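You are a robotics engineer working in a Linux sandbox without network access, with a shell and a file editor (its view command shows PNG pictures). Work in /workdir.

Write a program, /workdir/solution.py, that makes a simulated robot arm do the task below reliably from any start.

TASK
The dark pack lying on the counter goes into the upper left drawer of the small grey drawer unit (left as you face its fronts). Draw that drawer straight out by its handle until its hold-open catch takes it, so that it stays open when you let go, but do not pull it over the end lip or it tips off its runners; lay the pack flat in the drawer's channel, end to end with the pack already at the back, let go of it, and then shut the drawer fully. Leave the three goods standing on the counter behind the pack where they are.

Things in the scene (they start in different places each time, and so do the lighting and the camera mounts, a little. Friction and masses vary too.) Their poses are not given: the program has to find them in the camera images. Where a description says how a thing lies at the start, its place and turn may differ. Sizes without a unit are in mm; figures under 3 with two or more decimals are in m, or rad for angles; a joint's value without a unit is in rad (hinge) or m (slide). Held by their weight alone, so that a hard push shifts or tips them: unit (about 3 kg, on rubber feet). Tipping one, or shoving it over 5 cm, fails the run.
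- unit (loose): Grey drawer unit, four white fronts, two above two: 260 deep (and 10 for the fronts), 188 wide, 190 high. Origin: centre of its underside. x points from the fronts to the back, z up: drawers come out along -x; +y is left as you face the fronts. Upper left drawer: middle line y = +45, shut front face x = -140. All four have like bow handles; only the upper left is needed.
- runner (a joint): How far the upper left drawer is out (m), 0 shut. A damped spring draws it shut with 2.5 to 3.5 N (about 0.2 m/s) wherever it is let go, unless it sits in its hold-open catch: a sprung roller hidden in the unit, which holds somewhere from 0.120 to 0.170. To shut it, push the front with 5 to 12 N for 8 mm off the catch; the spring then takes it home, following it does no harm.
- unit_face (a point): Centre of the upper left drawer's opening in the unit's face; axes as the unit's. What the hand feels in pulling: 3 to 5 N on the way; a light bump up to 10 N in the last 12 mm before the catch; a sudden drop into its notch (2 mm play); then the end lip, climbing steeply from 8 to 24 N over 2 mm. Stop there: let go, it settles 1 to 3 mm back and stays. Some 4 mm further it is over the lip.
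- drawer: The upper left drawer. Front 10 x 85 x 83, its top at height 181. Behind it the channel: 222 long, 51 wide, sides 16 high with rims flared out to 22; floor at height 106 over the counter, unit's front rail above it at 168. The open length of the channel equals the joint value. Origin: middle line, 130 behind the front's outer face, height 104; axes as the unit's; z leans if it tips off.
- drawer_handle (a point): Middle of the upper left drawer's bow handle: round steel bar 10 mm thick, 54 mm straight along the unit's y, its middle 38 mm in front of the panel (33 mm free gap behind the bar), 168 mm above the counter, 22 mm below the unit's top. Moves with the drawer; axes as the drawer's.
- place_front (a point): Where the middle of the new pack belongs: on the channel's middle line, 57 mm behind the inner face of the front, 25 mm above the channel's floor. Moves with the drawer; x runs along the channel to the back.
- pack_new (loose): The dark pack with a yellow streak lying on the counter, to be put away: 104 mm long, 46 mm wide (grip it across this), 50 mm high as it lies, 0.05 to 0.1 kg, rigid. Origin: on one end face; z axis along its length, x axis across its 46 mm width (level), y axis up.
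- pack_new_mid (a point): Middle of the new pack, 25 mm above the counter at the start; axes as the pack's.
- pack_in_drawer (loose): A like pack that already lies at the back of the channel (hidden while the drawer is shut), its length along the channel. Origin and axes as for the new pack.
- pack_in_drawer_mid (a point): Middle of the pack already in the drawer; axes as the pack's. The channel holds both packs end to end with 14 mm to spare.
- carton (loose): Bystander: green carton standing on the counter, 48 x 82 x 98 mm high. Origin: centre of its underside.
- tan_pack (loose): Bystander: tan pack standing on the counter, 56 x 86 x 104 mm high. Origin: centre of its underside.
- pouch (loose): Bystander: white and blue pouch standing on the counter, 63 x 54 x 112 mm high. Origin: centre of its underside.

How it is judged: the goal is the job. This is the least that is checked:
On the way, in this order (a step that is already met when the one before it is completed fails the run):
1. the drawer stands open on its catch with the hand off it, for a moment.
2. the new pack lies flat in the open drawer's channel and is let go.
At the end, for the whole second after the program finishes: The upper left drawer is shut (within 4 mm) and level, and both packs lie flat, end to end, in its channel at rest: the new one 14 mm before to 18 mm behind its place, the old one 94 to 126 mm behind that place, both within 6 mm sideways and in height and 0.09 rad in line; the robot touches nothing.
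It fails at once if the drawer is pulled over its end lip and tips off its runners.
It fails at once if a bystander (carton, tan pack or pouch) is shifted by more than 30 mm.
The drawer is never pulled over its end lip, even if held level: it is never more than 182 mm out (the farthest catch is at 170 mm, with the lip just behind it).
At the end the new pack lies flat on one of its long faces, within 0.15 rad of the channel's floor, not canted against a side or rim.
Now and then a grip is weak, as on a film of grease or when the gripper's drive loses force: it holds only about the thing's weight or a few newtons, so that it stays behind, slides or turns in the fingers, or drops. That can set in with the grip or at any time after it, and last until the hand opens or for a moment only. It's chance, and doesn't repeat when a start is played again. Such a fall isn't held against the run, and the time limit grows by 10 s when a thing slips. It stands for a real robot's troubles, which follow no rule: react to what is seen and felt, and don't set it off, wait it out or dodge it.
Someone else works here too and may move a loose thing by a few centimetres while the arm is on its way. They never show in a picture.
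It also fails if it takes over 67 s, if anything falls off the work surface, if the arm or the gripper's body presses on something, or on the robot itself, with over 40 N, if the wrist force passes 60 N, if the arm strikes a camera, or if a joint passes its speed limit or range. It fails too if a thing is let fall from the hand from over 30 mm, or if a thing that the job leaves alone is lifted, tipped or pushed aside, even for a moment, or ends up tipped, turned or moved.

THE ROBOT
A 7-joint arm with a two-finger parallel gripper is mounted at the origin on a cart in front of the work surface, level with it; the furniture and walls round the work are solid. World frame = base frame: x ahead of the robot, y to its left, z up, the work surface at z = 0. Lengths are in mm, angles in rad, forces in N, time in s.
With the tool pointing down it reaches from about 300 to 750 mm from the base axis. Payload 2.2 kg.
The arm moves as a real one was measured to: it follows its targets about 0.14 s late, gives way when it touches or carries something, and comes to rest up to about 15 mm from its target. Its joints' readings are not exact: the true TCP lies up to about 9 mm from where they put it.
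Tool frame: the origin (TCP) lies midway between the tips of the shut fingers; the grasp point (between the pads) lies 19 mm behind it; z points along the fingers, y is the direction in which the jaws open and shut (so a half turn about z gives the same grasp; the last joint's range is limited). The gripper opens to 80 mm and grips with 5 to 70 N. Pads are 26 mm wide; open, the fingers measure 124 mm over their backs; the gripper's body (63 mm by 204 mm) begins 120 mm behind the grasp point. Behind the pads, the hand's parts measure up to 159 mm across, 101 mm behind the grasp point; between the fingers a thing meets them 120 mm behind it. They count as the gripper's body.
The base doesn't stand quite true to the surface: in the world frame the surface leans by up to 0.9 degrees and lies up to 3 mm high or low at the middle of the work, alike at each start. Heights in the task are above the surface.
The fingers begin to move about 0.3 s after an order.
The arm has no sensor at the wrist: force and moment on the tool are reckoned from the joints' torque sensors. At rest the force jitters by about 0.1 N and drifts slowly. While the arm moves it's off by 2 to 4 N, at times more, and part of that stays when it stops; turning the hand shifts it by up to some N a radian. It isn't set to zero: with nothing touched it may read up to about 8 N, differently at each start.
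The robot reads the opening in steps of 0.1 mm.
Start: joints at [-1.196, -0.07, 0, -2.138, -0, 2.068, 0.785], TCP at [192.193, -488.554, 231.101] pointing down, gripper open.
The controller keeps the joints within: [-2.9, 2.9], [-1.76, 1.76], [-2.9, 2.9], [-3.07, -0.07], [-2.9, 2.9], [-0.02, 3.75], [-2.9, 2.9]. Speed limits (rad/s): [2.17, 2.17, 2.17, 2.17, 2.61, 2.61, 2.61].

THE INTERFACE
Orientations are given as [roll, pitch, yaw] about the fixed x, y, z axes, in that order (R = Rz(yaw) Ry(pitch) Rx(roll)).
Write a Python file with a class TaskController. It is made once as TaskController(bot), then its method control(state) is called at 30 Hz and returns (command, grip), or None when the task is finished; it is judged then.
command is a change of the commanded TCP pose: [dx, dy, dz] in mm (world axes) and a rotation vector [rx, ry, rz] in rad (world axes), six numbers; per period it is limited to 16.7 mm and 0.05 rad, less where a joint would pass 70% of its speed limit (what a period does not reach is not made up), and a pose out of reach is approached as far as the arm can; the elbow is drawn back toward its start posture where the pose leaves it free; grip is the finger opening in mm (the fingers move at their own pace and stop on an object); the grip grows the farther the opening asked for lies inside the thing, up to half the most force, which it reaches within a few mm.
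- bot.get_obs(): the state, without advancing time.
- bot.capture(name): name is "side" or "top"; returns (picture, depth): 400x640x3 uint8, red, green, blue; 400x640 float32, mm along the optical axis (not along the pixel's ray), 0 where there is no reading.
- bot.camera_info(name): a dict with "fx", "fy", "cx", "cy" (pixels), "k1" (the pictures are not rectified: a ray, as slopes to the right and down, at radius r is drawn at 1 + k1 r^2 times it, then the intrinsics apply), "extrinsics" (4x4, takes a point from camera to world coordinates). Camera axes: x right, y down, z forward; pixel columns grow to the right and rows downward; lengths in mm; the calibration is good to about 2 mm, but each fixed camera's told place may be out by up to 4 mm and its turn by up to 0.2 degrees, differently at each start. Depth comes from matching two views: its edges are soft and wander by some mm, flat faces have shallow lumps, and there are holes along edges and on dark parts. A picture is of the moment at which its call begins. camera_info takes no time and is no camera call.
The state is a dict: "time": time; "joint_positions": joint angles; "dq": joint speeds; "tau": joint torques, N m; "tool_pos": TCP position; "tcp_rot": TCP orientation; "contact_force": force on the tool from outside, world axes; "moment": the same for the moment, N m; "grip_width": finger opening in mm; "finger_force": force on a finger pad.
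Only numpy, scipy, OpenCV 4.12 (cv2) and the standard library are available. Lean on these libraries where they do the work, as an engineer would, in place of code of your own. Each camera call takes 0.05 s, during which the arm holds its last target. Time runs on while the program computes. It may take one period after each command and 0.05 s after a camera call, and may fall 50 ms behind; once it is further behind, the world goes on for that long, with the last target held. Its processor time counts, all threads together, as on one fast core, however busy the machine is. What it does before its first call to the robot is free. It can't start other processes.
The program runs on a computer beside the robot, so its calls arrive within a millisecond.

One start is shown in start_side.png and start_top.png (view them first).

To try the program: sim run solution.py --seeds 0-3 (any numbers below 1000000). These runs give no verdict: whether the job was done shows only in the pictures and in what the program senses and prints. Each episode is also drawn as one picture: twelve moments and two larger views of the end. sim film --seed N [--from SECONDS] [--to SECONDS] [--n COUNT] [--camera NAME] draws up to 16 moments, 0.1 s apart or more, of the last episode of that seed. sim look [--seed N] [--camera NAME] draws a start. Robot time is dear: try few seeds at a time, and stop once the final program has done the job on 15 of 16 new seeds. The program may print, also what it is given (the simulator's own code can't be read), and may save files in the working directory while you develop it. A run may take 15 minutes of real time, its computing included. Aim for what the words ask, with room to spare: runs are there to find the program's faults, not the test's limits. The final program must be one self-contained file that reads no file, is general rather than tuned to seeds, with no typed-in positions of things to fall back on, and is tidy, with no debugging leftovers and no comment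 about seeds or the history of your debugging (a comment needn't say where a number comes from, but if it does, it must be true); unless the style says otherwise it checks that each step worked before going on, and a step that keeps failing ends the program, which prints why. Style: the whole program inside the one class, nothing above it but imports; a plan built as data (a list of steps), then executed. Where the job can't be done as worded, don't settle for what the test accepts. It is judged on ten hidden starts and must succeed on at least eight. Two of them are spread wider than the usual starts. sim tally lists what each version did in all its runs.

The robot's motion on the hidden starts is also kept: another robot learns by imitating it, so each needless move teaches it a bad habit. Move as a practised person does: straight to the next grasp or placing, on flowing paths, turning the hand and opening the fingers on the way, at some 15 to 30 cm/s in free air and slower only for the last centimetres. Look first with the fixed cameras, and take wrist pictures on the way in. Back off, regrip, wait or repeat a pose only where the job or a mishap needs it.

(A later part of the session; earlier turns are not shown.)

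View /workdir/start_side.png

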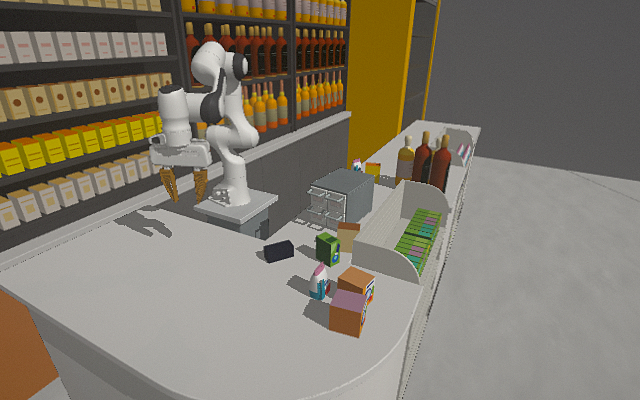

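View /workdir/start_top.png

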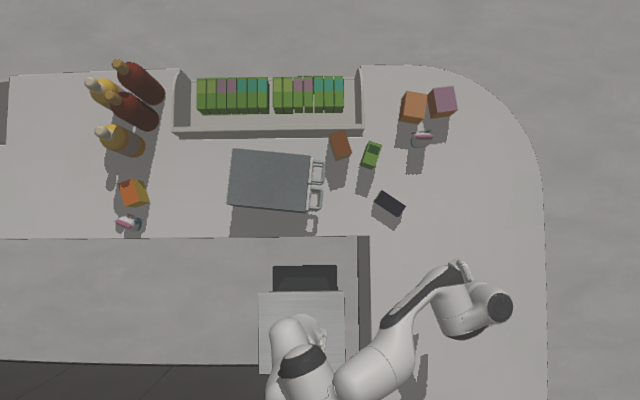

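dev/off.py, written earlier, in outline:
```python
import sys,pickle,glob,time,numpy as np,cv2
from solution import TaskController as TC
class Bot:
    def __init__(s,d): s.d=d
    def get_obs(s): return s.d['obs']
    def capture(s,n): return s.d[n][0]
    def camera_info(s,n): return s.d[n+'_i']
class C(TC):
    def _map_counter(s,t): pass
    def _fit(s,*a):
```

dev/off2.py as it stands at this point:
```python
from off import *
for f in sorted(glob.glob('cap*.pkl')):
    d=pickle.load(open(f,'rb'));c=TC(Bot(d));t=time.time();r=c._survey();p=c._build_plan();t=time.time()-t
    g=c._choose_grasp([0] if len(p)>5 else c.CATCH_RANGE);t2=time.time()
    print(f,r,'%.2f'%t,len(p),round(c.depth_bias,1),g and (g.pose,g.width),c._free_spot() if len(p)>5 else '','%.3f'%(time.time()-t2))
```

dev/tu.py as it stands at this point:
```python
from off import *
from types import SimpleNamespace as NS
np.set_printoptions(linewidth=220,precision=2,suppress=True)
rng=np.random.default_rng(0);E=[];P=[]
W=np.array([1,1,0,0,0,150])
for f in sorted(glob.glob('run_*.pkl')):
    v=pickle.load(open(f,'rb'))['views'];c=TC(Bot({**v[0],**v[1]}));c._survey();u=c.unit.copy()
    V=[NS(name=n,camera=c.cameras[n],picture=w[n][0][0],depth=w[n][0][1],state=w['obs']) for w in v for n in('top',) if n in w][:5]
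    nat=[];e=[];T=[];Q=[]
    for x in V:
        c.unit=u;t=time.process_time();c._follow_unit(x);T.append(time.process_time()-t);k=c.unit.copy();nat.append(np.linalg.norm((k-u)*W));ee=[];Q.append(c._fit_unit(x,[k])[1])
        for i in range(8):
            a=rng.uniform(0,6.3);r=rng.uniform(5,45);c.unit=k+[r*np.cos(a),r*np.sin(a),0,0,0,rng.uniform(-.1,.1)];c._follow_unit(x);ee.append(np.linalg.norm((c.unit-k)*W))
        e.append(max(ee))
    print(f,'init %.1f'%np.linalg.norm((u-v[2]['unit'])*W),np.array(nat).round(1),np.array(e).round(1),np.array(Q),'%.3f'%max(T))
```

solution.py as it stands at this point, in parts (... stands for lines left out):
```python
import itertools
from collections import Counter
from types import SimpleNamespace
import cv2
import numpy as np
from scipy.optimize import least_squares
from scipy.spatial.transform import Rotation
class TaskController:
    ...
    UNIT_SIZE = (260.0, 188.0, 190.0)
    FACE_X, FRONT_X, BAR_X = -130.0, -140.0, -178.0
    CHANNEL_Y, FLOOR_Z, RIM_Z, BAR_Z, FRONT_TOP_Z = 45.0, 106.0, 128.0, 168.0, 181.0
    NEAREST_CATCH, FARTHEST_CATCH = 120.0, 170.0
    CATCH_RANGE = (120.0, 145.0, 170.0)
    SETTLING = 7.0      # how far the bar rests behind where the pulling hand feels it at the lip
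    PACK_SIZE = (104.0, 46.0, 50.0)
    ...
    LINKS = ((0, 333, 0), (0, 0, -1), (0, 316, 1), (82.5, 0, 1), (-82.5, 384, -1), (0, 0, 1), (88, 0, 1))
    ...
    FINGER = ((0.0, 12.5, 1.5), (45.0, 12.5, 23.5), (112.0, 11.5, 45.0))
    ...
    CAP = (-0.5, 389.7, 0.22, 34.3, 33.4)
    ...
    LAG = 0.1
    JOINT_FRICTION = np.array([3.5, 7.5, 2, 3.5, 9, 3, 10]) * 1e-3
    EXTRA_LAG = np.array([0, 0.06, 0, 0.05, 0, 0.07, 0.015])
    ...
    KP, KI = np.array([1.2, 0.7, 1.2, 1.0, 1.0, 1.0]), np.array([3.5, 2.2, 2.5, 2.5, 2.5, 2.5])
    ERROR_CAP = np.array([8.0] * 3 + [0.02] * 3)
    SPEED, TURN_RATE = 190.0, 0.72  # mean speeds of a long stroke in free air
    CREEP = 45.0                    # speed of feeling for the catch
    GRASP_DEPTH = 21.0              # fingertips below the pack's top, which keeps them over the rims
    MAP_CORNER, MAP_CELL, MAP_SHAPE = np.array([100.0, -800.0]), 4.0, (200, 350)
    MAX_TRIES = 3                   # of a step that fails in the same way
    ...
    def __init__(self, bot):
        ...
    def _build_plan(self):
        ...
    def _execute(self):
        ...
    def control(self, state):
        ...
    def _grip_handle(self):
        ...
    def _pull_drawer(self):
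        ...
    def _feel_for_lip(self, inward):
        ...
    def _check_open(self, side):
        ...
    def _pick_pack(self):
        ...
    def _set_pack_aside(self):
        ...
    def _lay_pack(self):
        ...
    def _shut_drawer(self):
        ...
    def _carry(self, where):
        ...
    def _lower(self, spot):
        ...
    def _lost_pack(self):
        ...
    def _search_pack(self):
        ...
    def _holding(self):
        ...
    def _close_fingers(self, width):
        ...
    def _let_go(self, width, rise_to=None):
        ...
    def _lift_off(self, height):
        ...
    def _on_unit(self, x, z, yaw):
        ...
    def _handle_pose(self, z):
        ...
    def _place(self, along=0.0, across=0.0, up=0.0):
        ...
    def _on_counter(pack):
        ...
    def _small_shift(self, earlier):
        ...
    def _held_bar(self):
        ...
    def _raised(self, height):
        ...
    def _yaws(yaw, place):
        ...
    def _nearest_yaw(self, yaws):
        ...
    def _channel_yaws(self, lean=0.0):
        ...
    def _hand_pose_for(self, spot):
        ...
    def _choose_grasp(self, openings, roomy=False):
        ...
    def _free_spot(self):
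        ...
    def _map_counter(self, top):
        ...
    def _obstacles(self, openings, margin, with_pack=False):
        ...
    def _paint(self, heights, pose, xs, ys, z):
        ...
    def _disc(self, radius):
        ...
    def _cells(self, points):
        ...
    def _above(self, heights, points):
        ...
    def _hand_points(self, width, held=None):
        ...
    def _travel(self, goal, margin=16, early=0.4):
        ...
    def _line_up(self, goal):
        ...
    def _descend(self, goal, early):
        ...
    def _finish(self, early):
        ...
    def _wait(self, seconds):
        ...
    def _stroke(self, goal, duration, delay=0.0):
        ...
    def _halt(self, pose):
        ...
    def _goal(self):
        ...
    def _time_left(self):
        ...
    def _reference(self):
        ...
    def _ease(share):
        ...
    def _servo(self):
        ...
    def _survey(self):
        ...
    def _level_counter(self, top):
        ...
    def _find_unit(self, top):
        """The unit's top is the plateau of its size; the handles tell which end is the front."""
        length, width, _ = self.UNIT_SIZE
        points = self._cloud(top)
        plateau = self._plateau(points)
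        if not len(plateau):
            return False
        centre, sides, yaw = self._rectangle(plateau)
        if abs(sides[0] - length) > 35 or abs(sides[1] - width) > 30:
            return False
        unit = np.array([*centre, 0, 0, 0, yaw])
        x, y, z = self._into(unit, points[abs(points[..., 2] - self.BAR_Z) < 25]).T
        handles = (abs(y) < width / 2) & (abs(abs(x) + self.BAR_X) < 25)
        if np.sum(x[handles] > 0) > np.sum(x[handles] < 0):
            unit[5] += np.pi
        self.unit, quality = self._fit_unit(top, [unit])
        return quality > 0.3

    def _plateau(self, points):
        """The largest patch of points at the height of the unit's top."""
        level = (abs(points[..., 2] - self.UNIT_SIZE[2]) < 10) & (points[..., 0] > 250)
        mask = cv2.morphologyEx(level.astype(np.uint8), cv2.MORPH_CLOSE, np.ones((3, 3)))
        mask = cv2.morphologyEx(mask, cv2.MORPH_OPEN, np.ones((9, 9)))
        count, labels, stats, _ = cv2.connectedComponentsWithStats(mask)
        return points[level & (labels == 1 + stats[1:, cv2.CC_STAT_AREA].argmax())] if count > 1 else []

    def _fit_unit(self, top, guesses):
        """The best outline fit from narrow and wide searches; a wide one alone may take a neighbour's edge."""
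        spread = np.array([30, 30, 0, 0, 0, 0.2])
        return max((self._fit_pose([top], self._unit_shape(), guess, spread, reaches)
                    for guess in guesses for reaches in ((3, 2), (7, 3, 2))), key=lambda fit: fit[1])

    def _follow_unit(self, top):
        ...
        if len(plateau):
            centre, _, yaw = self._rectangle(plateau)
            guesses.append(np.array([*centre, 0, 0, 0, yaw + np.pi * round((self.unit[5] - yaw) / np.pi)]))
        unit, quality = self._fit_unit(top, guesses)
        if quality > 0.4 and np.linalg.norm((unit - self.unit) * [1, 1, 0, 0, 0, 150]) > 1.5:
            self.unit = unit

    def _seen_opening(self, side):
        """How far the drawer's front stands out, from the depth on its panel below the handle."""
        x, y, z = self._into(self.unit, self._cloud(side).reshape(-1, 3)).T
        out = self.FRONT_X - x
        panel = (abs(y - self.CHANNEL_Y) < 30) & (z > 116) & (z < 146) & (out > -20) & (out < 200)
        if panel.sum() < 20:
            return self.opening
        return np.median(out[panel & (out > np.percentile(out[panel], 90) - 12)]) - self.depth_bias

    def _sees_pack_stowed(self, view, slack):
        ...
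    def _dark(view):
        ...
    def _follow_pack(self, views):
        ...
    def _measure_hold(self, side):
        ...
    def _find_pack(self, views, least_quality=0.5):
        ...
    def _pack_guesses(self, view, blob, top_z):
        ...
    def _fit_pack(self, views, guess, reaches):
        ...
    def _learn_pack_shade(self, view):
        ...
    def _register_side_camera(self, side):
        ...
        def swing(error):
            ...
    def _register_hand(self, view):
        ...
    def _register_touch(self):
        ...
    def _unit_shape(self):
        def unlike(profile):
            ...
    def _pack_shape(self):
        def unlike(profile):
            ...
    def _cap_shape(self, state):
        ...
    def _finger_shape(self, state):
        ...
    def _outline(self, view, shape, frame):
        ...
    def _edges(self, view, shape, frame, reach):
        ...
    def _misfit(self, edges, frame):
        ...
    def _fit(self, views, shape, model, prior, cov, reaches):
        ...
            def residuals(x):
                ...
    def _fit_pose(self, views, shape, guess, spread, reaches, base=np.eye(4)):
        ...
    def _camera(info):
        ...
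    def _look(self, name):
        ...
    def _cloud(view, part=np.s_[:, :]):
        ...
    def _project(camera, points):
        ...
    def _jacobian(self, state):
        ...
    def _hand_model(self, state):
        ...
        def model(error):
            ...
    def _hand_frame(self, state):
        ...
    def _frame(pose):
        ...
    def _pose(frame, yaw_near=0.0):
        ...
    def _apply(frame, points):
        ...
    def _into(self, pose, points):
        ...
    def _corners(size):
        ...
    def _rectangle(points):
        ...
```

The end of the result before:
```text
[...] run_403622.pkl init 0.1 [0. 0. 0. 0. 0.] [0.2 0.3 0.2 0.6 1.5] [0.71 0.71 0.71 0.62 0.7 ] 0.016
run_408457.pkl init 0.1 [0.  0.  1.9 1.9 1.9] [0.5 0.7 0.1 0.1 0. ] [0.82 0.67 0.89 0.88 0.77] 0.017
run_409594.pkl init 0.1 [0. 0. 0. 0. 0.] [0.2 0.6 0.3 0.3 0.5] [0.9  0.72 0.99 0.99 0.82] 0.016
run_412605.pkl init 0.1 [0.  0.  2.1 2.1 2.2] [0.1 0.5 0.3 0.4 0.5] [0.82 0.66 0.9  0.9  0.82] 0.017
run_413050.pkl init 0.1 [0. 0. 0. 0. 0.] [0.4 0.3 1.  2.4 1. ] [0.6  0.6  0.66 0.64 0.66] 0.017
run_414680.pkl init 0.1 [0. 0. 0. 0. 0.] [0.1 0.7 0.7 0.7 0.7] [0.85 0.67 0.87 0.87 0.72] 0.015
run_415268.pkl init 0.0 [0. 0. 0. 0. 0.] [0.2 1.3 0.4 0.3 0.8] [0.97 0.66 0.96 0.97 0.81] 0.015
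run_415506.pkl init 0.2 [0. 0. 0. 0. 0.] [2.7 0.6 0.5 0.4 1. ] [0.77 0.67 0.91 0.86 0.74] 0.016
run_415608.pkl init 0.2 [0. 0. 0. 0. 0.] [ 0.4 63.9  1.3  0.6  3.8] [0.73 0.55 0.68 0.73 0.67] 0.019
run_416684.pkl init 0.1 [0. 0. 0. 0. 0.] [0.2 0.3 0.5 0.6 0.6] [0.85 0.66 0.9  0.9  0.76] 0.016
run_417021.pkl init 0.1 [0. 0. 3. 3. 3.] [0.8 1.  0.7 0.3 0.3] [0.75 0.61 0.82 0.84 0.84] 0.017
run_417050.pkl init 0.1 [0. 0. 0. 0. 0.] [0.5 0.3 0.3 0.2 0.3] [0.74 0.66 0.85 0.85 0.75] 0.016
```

```bash
cd /workdir/dev && cat > uv2.py <<'E'
from off import *
from types import SimpleNamespace as NS
np.set_printoptions(linewidth=220,precision=2,suppress=True)
W=np.array([1,1,0,0,0,150])
for f in sorted(glob.glob('run_*.pkl')):
  v=pickle.load(open(f,'rb'))['views'];c=TC(Bot({**v[0],**v[1]}));c._survey();u=c.unit.copy()
  V=[NS(name=n,camera=c.cameras[n],picture=w[n][0][0],depth=w[n][0][1],state=w['obs']) for w in v for n in('top',) if n in w][:5]
  o=[]
  for x in V:
    p=c._plateau(c._cloud(x));ce,si,yaw=c._rectangle(p);g=np.array([*ce,0,0,0,yaw+np.pi*round((u[5]-yaw)/np.pi)])
    k,q=c._fit_unit(x,[u]);l=c._into(k,p);o.append((np.linalg.norm((g-k)*W),100*np.mean((abs(l[:,:2])>[133,97]).any(1))))
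    if '415608' in f:
        print('   ',(g-k)*W,si,[( (r[0]-k)*W,r[1]) for r in [c._fit_unit(x,[g])]],q)
  print(f,np.array(o).T.round(1).tolist())
E
python3 uv2.py
```

```text
run_381332.pkl [[5.2, 2.9, 3.6, 3.7, 4.2], [0.8, 0.0, 0.3, 0.3, 0.4]]
run_382318.pkl [[3.7, 3.7, 3.6, 3.0, 2.1], [0.0, 0.1, 0.2, 0.4, 0.0]]
run_384849.pkl [[3.1, 1.7, 4.9, 4.4, 2.8], [0.0, 0.0, 0.0, 0.2, 0.0]]
run_387422.pkl [[5.6, 4.9, 3.7, 5.0, 5.2], [0.1, 0.0, 0.1, 0.2, 0.3]]
run_390847.pkl [[4.0, 6.6, 3.2, 3.2, 3.7], [0.1, 0.0, 0.0, 0.0, 0.1]]
run_391129.pkl [[4.4, 2.4, 4.4, 3.7, 2.9], [0.3, 0.0, 0.1, 0.0, 0.0]]
run_392818.pkl [[4.3, 4.4, 2.1, 2.2, 4.6], [0.0, 0.1, 0.0, 0.0, 0.1]]
run_396799.pkl [[4.2, 4.6, 4.8, 7.6, 3.6], [0.2, 0.2, 0.1, 0.2, 0.0]]
run_399788.pkl [[5.8, 4.9, 5.9, 5.2, 4.1], [0.2, 0.1, 0.5, 0.0, 0.0]]
run_400074.pkl [[4.9, 3.2, 5.0, 4.7, 4.8], [1.0, 0.0, 0.5, 0.3, 0.3]]
run_403622.pkl [[2.2, 2.7, 2.3, 1.8, 1.1], [0.1, 0.1, 0.0, 0.0, 0.0]]
run_408457.pkl [[7.1, 6.7, 4.5, 4.4, 6.6], [0.5, 0.2, 0.2, 0.2, 0.5]]
run_409594.pkl [[5.3, 8.4, 5.2, 7.0, 5.2], [0.3, 0.1, 0.1, 0.3, 0.1]]
run_412605.pkl [[3.4, 2.9, 3.7, 3.6, 2.0], [0.1, 0.0, 0.2, 0.3, 0.0]]
run_413050.pkl [[6.2, 6.7, 5.4, 5.6, 6.5], [0.8, 0.5, 0.4, 0.4, 0.6]]
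run_414680.pkl [[2.8, 3.3, 3.3, 2.5, 3.1], [0.0, 0.0, 0.0, 0.0, 0.0]]
run_415268.pkl [[3.1, 1.8, 2.5, 4.4, 4.1], [0.1, 0.0, 0.0, 0.1, 0.1]]
run_415506.pkl [[4.0, 5.6, 5.8, 3.8, 7.1], [0.2, 0.2, 0.1, 0.0, 0.5]]
    [-0.93 -1.81  0.    0.    0.   -0.15] [259.1287536621094, 184.82937622070312] [(array([ 0.05, -0.11,  0.  ,  0.  ,  0.  , -0.12]), np.float64(0.7575757575757576))] 0.7272727272727273
    [-1.37 -2.65  0.    0.    0.   -0.45] [257.4490661621094, 184.02874755859375] [(array([-0.13, -1.15,  0.  ,  0.  ,  0.  ,  0.09]), np.float64(0.5757575757575758))] 0.5454545454545454
    [-2.79 -3.58  0.    0.    0.   -8.51] [261.4641418457031, 187.9543914794922] [(array([-0.05, -0.65,  0.  ,  0.  ,  0.  , -0.13]), np.float64(0.7272727272727273))] 0.6818181818181819
    [-2.22 -2.71  0.    0.    0.   -4.48] [260.35638427734375, 184.5164794921875] [(array([-0.  , -0.01,  0.  ,  0.  ,  0.  ,  0.  ]), np.float64(0.7272727272727273))] 0.7272727272727273
    [-1.29 -1.38  0.    0.    0.   -2.03] [255.9908447265625, 189.2314453125] [(array([-0.04, -0.08,  0.  ,  0.  ,  0.  ,  0.01]), np.float64(0.6515151515151515))] 0.6666666666666667
run_415608.pkl [[2.0, 3.0, 9.6, 5.7, 2.8], [0.0, 0.0, 0.3, 0.2, 0.0]]
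run_416684.pkl [[2.3, 3.3, 2.3, 2.6, 3.8], [0.0, 0.2, 0.0, 0.0, 0.1]]
run_417021.pkl [[6.3, 3.7, 3.9, 4.2, 5.0], [0.7, 0.1, 0.0, 0.2, 0.6]]
run_417050.pkl [[4.3, 6.0, 3.0, 3.0, 3.4], [0.4, 0.0, 0.0, 0.0, 0.0]]
```

```bash
cd /workdir && python3 - <<'E'
s=open('solution.py').read()
a=s.index('    def _fit_unit(self, top, guesses):');b=s.index('    def _seen_opening(self, side):')
new='''    def _fit_unit(self, top, plateau, guesses):
        """The best of narrow and wide outline fits; one that takes a neighbour's edge leaves plateau outside."""
        fits = []
        for guess, reaches in itertools.product(guesses, ((3, 2), (7, 3, 2))):
            unit, quality = self._fit_pose([top], self._unit_shape(), guess, np.array([30, 30, 0, 0, 0, 0.2]), reaches)
            outside = abs(self._into(unit, plateau)[:, :2]) > np.array(self.UNIT_SIZE[:2]) / 2 + 3
            fits.append((unit, quality - 4 * outside.any(1).mean()))
        return max(fits, key=lambda fit: fit[1])

    def _follow_unit(self, top):
        """Keeps the estimate so far unless the unit has shifted by more than a fit's scatter."""
        plateau = self._plateau(self._cloud(top))
        if not len(plateau):
            return
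        centre, _, yaw = self._rectangle(plateau)
        rough = np.array([*centre, 0, 0, 0, yaw + np.pi * round((self.unit[5] - yaw) / np.pi)])
        unit, quality = self._fit_unit(top, plateau, [self.unit, rough])
        if quality > 0.4 and np.linalg.norm((unit - self.unit) * [1, 1, 0, 0, 0, 150]) > 1.5:
            self.unit = unit

'''
s=s[:a]+new+s[b:]
s=s.replace("self._fit_unit(top, [unit])","self._fit_unit(top, plateau, [unit])")
open('solution.py','w').write(s)
E
awk 'length>120{print FNR": "length}' solution.py
cd dev; sed -i 's/c._fit_unit(x,\[k\])/c._fit_unit(x,c._plateau(c._cloud(x)),[k])/' tu.py; OMP_NUM_THREADS=1 python3 tu.py; python3 off2.py | cut -c1-60
```

```text
run_381332.pkl init 0.1 [0.  0.  3.5 3.6 3.2] [0.3 0.9 0.8 0.  0.6] [0.8  0.63 0.85 0.85 0.71] 0.019
run_382318.pkl init 0.0 [0. 0. 0. 0. 0.] [0.1 0.4 1.  0.6 0.7] [0.89 0.69 0.78 0.77 0.67] 0.019
run_384849.pkl init 0.1 [0. 0. 0. 0. 0.] [1.4 0.6 1.5 2.6 2.2] [0.83 0.65 0.89 0.89 0.8 ] 0.017
run_387422.pkl init 0.2 [0. 0. 0. 0. 0.] [0.2 0.4 1.2 1.1 1.3] [0.83 0.68 0.91 0.9  0.78] 0.017
run_390847.pkl init 0.0 [0. 0. 0. 0. 0.] [0.1 0.9 0.9 0.8 1.1] [0.73 0.51 0.83 0.85 0.68] 0.017
run_391129.pkl init 0.1 [0. 0. 0. 0. 0.] [0.3 1.1 1.4 1.3 1.2] [0.81 0.79 0.89 0.92 0.92] 0.016
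run_392818.pkl init 0.1 [0. 0. 0. 0. 0.] [0.4 0.3 0.7 0.6 0.8] [0.65 0.6  0.74 0.76 0.64] 0.017
run_396799.pkl init 0.3 [0.  0.  0.  0.  1.6] [0.4 1.8 1.5 1.7 0.2] [0.79 0.66 0.89 0.88 0.77] 0.017
run_399788.pkl init 0.1 [0. 0. 0. 0. 0.] [0.2 0.5 1.9 0.9 1.1] [0.81 0.68 0.89 0.88 0.77] 0.016
run_400074.pkl init 0.3 [0.  0.  3.4 3.3 3.4] [0.5 0.9 0.1 0.1 0. ] [0.76 0.68 0.88 0.9  0.9 ] 0.017
run_403622.pkl init 0.1 [0. 0. 0. 0. 0.] [0.2 0.3 0.2 0.6 1.5] [0.71 0.71 0.71 0.62 0.7 ] 0.016
run_408457.pkl init 0.1 [0.  0.  1.9 1.9 1.9] [0.5 0.7 0.1 0.1 0. ] [0.8  0.66 0.89 0.87 0.75] 0.018
run_409594.pkl init 0.1 [0. 0. 0. 0. 0.] [0.2 0.6 0.3 0.3 0.5] [0.89 0.72 0.98 0.97 0.82] 0.018
run_412605.pkl init 0.1 [0.  0.  2.1 2.2 2.2] [0.1 0.5 0.3 0.3 0.5] [0.82 0.66 0.89 0.89 0.82] 0.018
run_413050.pkl init 0.1 [0. 0. 0. 0. 0.] [0.4 0.3 1.  2.4 1. ] [0.56 0.58 0.64 0.63 0.63] 0.019
run_414680.pkl init 0.1 [0. 0. 0. 0. 0.] [0.1 0.7 0.7 0.7 0.7] [0.85 0.67 0.86 0.87 0.72] 0.017
run_415268.pkl init 0.0 [0. 0. 0. 0. 0.] [0.2 1.3 0.4 0.3 0.8] [0.96 0.66 0.96 0.96 0.81] 0.017
run_415506.pkl init 0.2 [0. 0. 0. 0. 0.] [2.7 0.6 0.5 0.4 1. ] [0.76 0.66 0.91 0.86 0.72] 0.017
run_415608.pkl init 0.2 [0. 0. 0. 0. 0.] [0.4 1.  0.5 0.5 3.8] [0.73 0.55 0.67 0.72 0.67] 0.018
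run_416684.pkl init 0.1 [0. 0. 0. 0. 0.] [0.2 0.3 0.5 0.6 0.6] [0.85 0.65 0.9  0.9  0.76] 0.017
run_417021.pkl init 0.1 [0. 0. 3. 3. 3.] [0.8 1.  0.7 0.3 0.3] [0.72 0.61 0.82 0.83 0.81] 0.020
run_417050.pkl init 0.1 [0. 0. 0. 0. 0.] [0.5 0.3 0.3 0.2 0.3] [0.72 0.66 0.85 0.85 0.75] 0.016
cap0.pkl None 0.08 5 -3.0 (array([ 417.42, -395.41,   29.  ,
cap1.pkl None 0.07 5 1.9 (array([ 437.39, -382.66,   29.  , 
cap2.pkl None 0.07 5 4.1 (array([ 448.83, -354.9 ,   29.  , 
cap3.pkl None 0.07 5 -0.5 (array([ 460.83, -358.57,   29.  ,
cap385054.pkl None 0.07 5 1.2 (array([ 341.07, -338.6 ,   29
cap387422.pkl None 0.07 5 -3.8 (array([ 474.02, -282.89,   2
cap389937.pkl None 0.07 5 2.7 (array([ 411.12, -354.72,   29
cap390060.pkl None 0.07 5 4.7 (array([ 428.38, -267.53,   29
cap390847.pkl None 0.08 5 -1.1 (array([ 524.46, -249.01,   2
cap392818.pkl None 0.07 5 2.1 (array([ 458.66, -351.96,   29
cap393205.pkl None 0.07 5 5.7 (array([ 554.43, -363.9 ,   29
cap395149.pkl None 0.07 5 0.7 (array([ 431.1 , -327.74,   29
cap396799.pkl None 0.07 5 0.7 (array([ 425.98, -438.92,   29
cap399788.pkl None 0.07 5 0.4 (array([ 502.64, -381.11,   29
cap4.pkl None 0.07 5 4.1 (array([ 369.72, -369.1 ,   29.  , 
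cap403622.pkl None 0.07 7 -2.8 (array([ 454.28, -172.33,   3
cap412605.pkl None 0.07 5 6.0 (array([ 425.86, -197.75,   29
cap413824.pkl None 0.07 5 -0.7 (array([ 509.9 , -320.02,   2
cap414680.pkl None 0.07 5 -3.2 (array([ 565.06, -267.79,   3
cap417050.pkl None 0.07 5 0.7 (array([ 496.88, -364.07,   29
cap421050.pkl None 0.07 5 -6.6 (array([ 401.42, -312.31,   2
cap5.pkl None 0.07 5 1.9 (array([ 391.79, -364.56,   29.  ,
```

```bash
cd /workdir && sim run solution.py --seeds 106 2>&1 | tail -8
```

```text
seed 106: ran (21.22 s, 0.1 s of it while the program computed)
  peaks (forces smoothed over 0.04 s; joint_speed as a share of its limit): {'wrist_N': 9.54, 'joint_speed': 0.66}
  printed:
    Done: the pack is in the drawer and the drawer is shut.
seed 106 drawn, picture: /workdir/pics/film_65_106.png
1 run
```

View /workdir/pics/film_65_106.png

```bash
cd /workdir && sim run solution.py --seeds 200-207 2>&1 | tail -80
```

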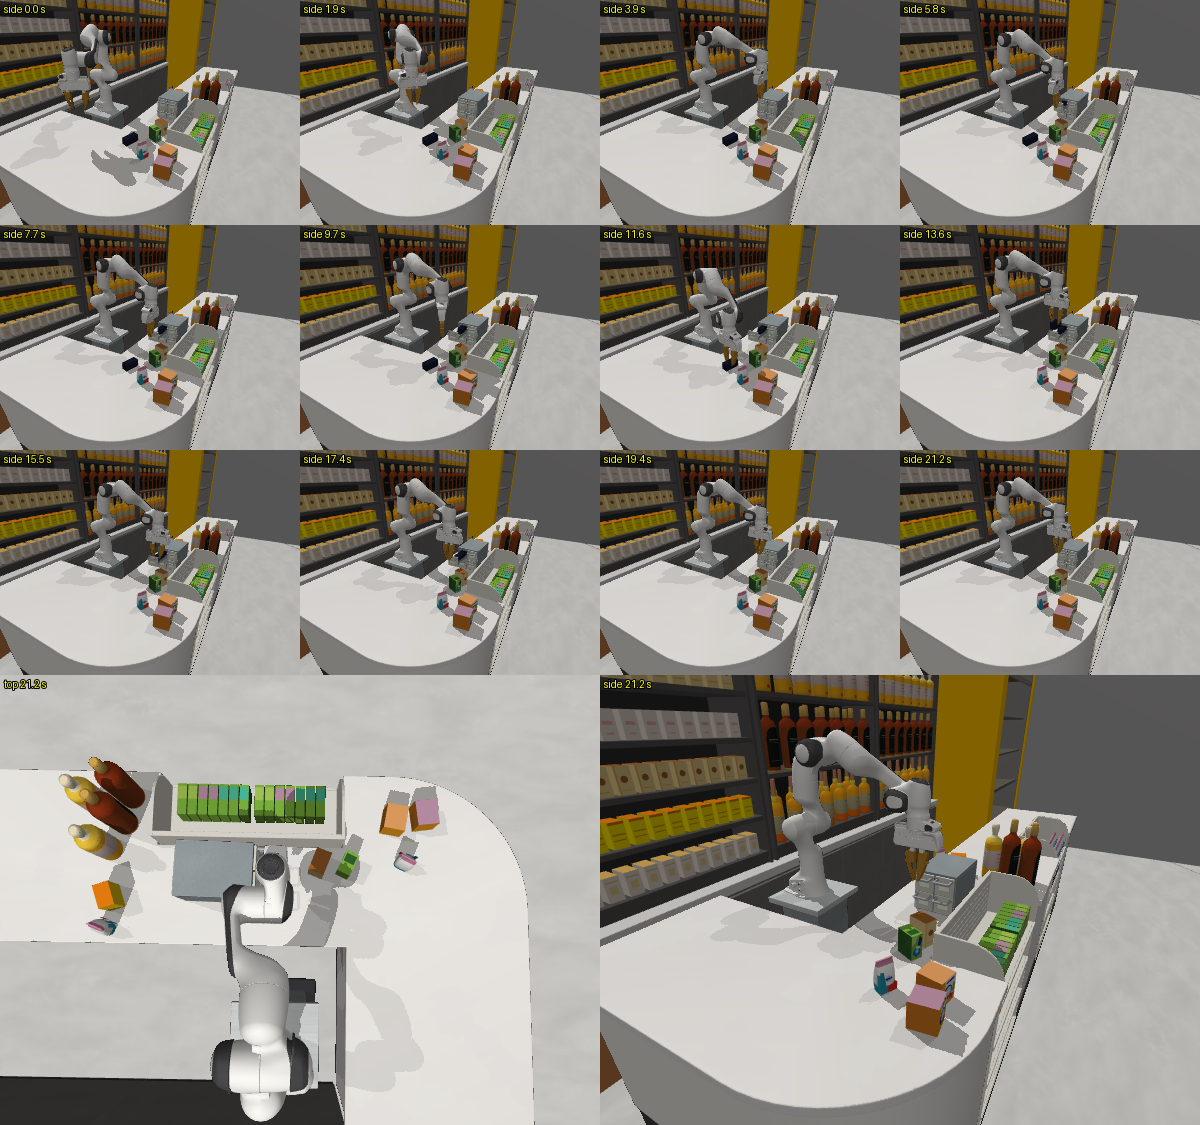

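```text
seed 200: ran (21.23 s, 0.12 s of it while the program computed)
  peaks (forces smoothed over 0.04 s; joint_speed as a share of its limit): {'wrist_N': 11.52, 'joint_speed': 0.36}
  printed:
    Done: the pack is in the drawer and the drawer is shut.
seed 201: ran (20.8 s, 0.05 s of it while the program computed)
  peaks (forces smoothed over 0.04 s; joint_speed as a share of its limit): {'wrist_N': 9.41, 'joint_speed': 0.67}
  printed:
    Done: the pack is in the drawer and the drawer is shut.
seed 202: ran (21.63 s, 0.12 s of it while the program computed)
  peaks (forces smoothed over 0.04 s; joint_speed as a share of its limit): {'wrist_N': 8.96, 'joint_speed': 0.28}
  printed:
    Done: the pack is in the drawer and the drawer is shut.
seed 203: ran (25.82 s, 0.11 s of it while the program computed)
  peaks (forces smoothed over 0.04 s; joint_speed as a share of its limit): {'wrist_N': 13.17, 'joint_speed': 0.55}; upsets: ['pack_new was moved 23 mm at 9.5 s']
  printed:
    Done: the pack is in the drawer and the drawer is shut.
seed 204: ran (20.75 s, 0.1 s of it while the program computed)
  peaks (forces smoothed over 0.04 s; joint_speed as a share of its limit): {'wrist_N': 10.01, 'joint_speed': 0.69}
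  printed:
    Done: the pack is in the drawer and the drawer is shut.
seed 205: ran (25.18 s, 0.1 s of it while the program computed)
  peaks (forces smoothed over 0.04 s; joint_speed as a share of its limit): {'wrist_N': 9.94, 'joint_speed': 0.57}; upsets: ['pack_new was moved 21 mm at 1.6 s']
  printed:
    Done: the pack is in the drawer and the drawer is shut.
seed 206: ran (32.88 s, 0.12 s of it while the program computed)
  peaks (forces smoothed over 0.04 s; joint_speed as a share of its limit): {'wrist_N': 9.61, 'joint_speed': 0.55}; upsets: ['pack_new was moved 22 mm at 1.8 s']
  printed:
    Trying again to set the pack aside: the pack slipped from the fingers.
    Done: the pack is in the drawer and the drawer is shut.
seed 207: ran (21.32 s, 0.11 s of it while the program computed)
  peaks (forces smoothed over 0.04 s; joint_speed as a share of its limit): {'wrist_N': 9.52, 'joint_speed': 0.5}; upsets: ['pack_new was moved 16 mm at 1.7 s']
  printed:
    Done: the pack is in the drawer and the drawer is shut.
seed 200 drawn, picture: /workdir/pics/film_73_200.png
seed 201 drawn, picture: /workdir/pics/film_73_201.png
seed 202 drawn, picture: /workdir/pics/film_73_202.png
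seed 203 drawn, picture: /workdir/pics/film_73_203.png
seed 204 drawn, picture: /workdir/pics/film_73_204.png
seed 205 drawn, picture: /workdir/pics/film_73_205.png
seed 206 drawn, picture: /workdir/pics/film_73_206.png
seed 207 drawn, picture: /workdir/pics/film_73_207.png
8 run
```

View /workdir/pics/film_73_206.png

View /workdir/pics/film_73_203.png

View /workdir/pics/film_73_205.png

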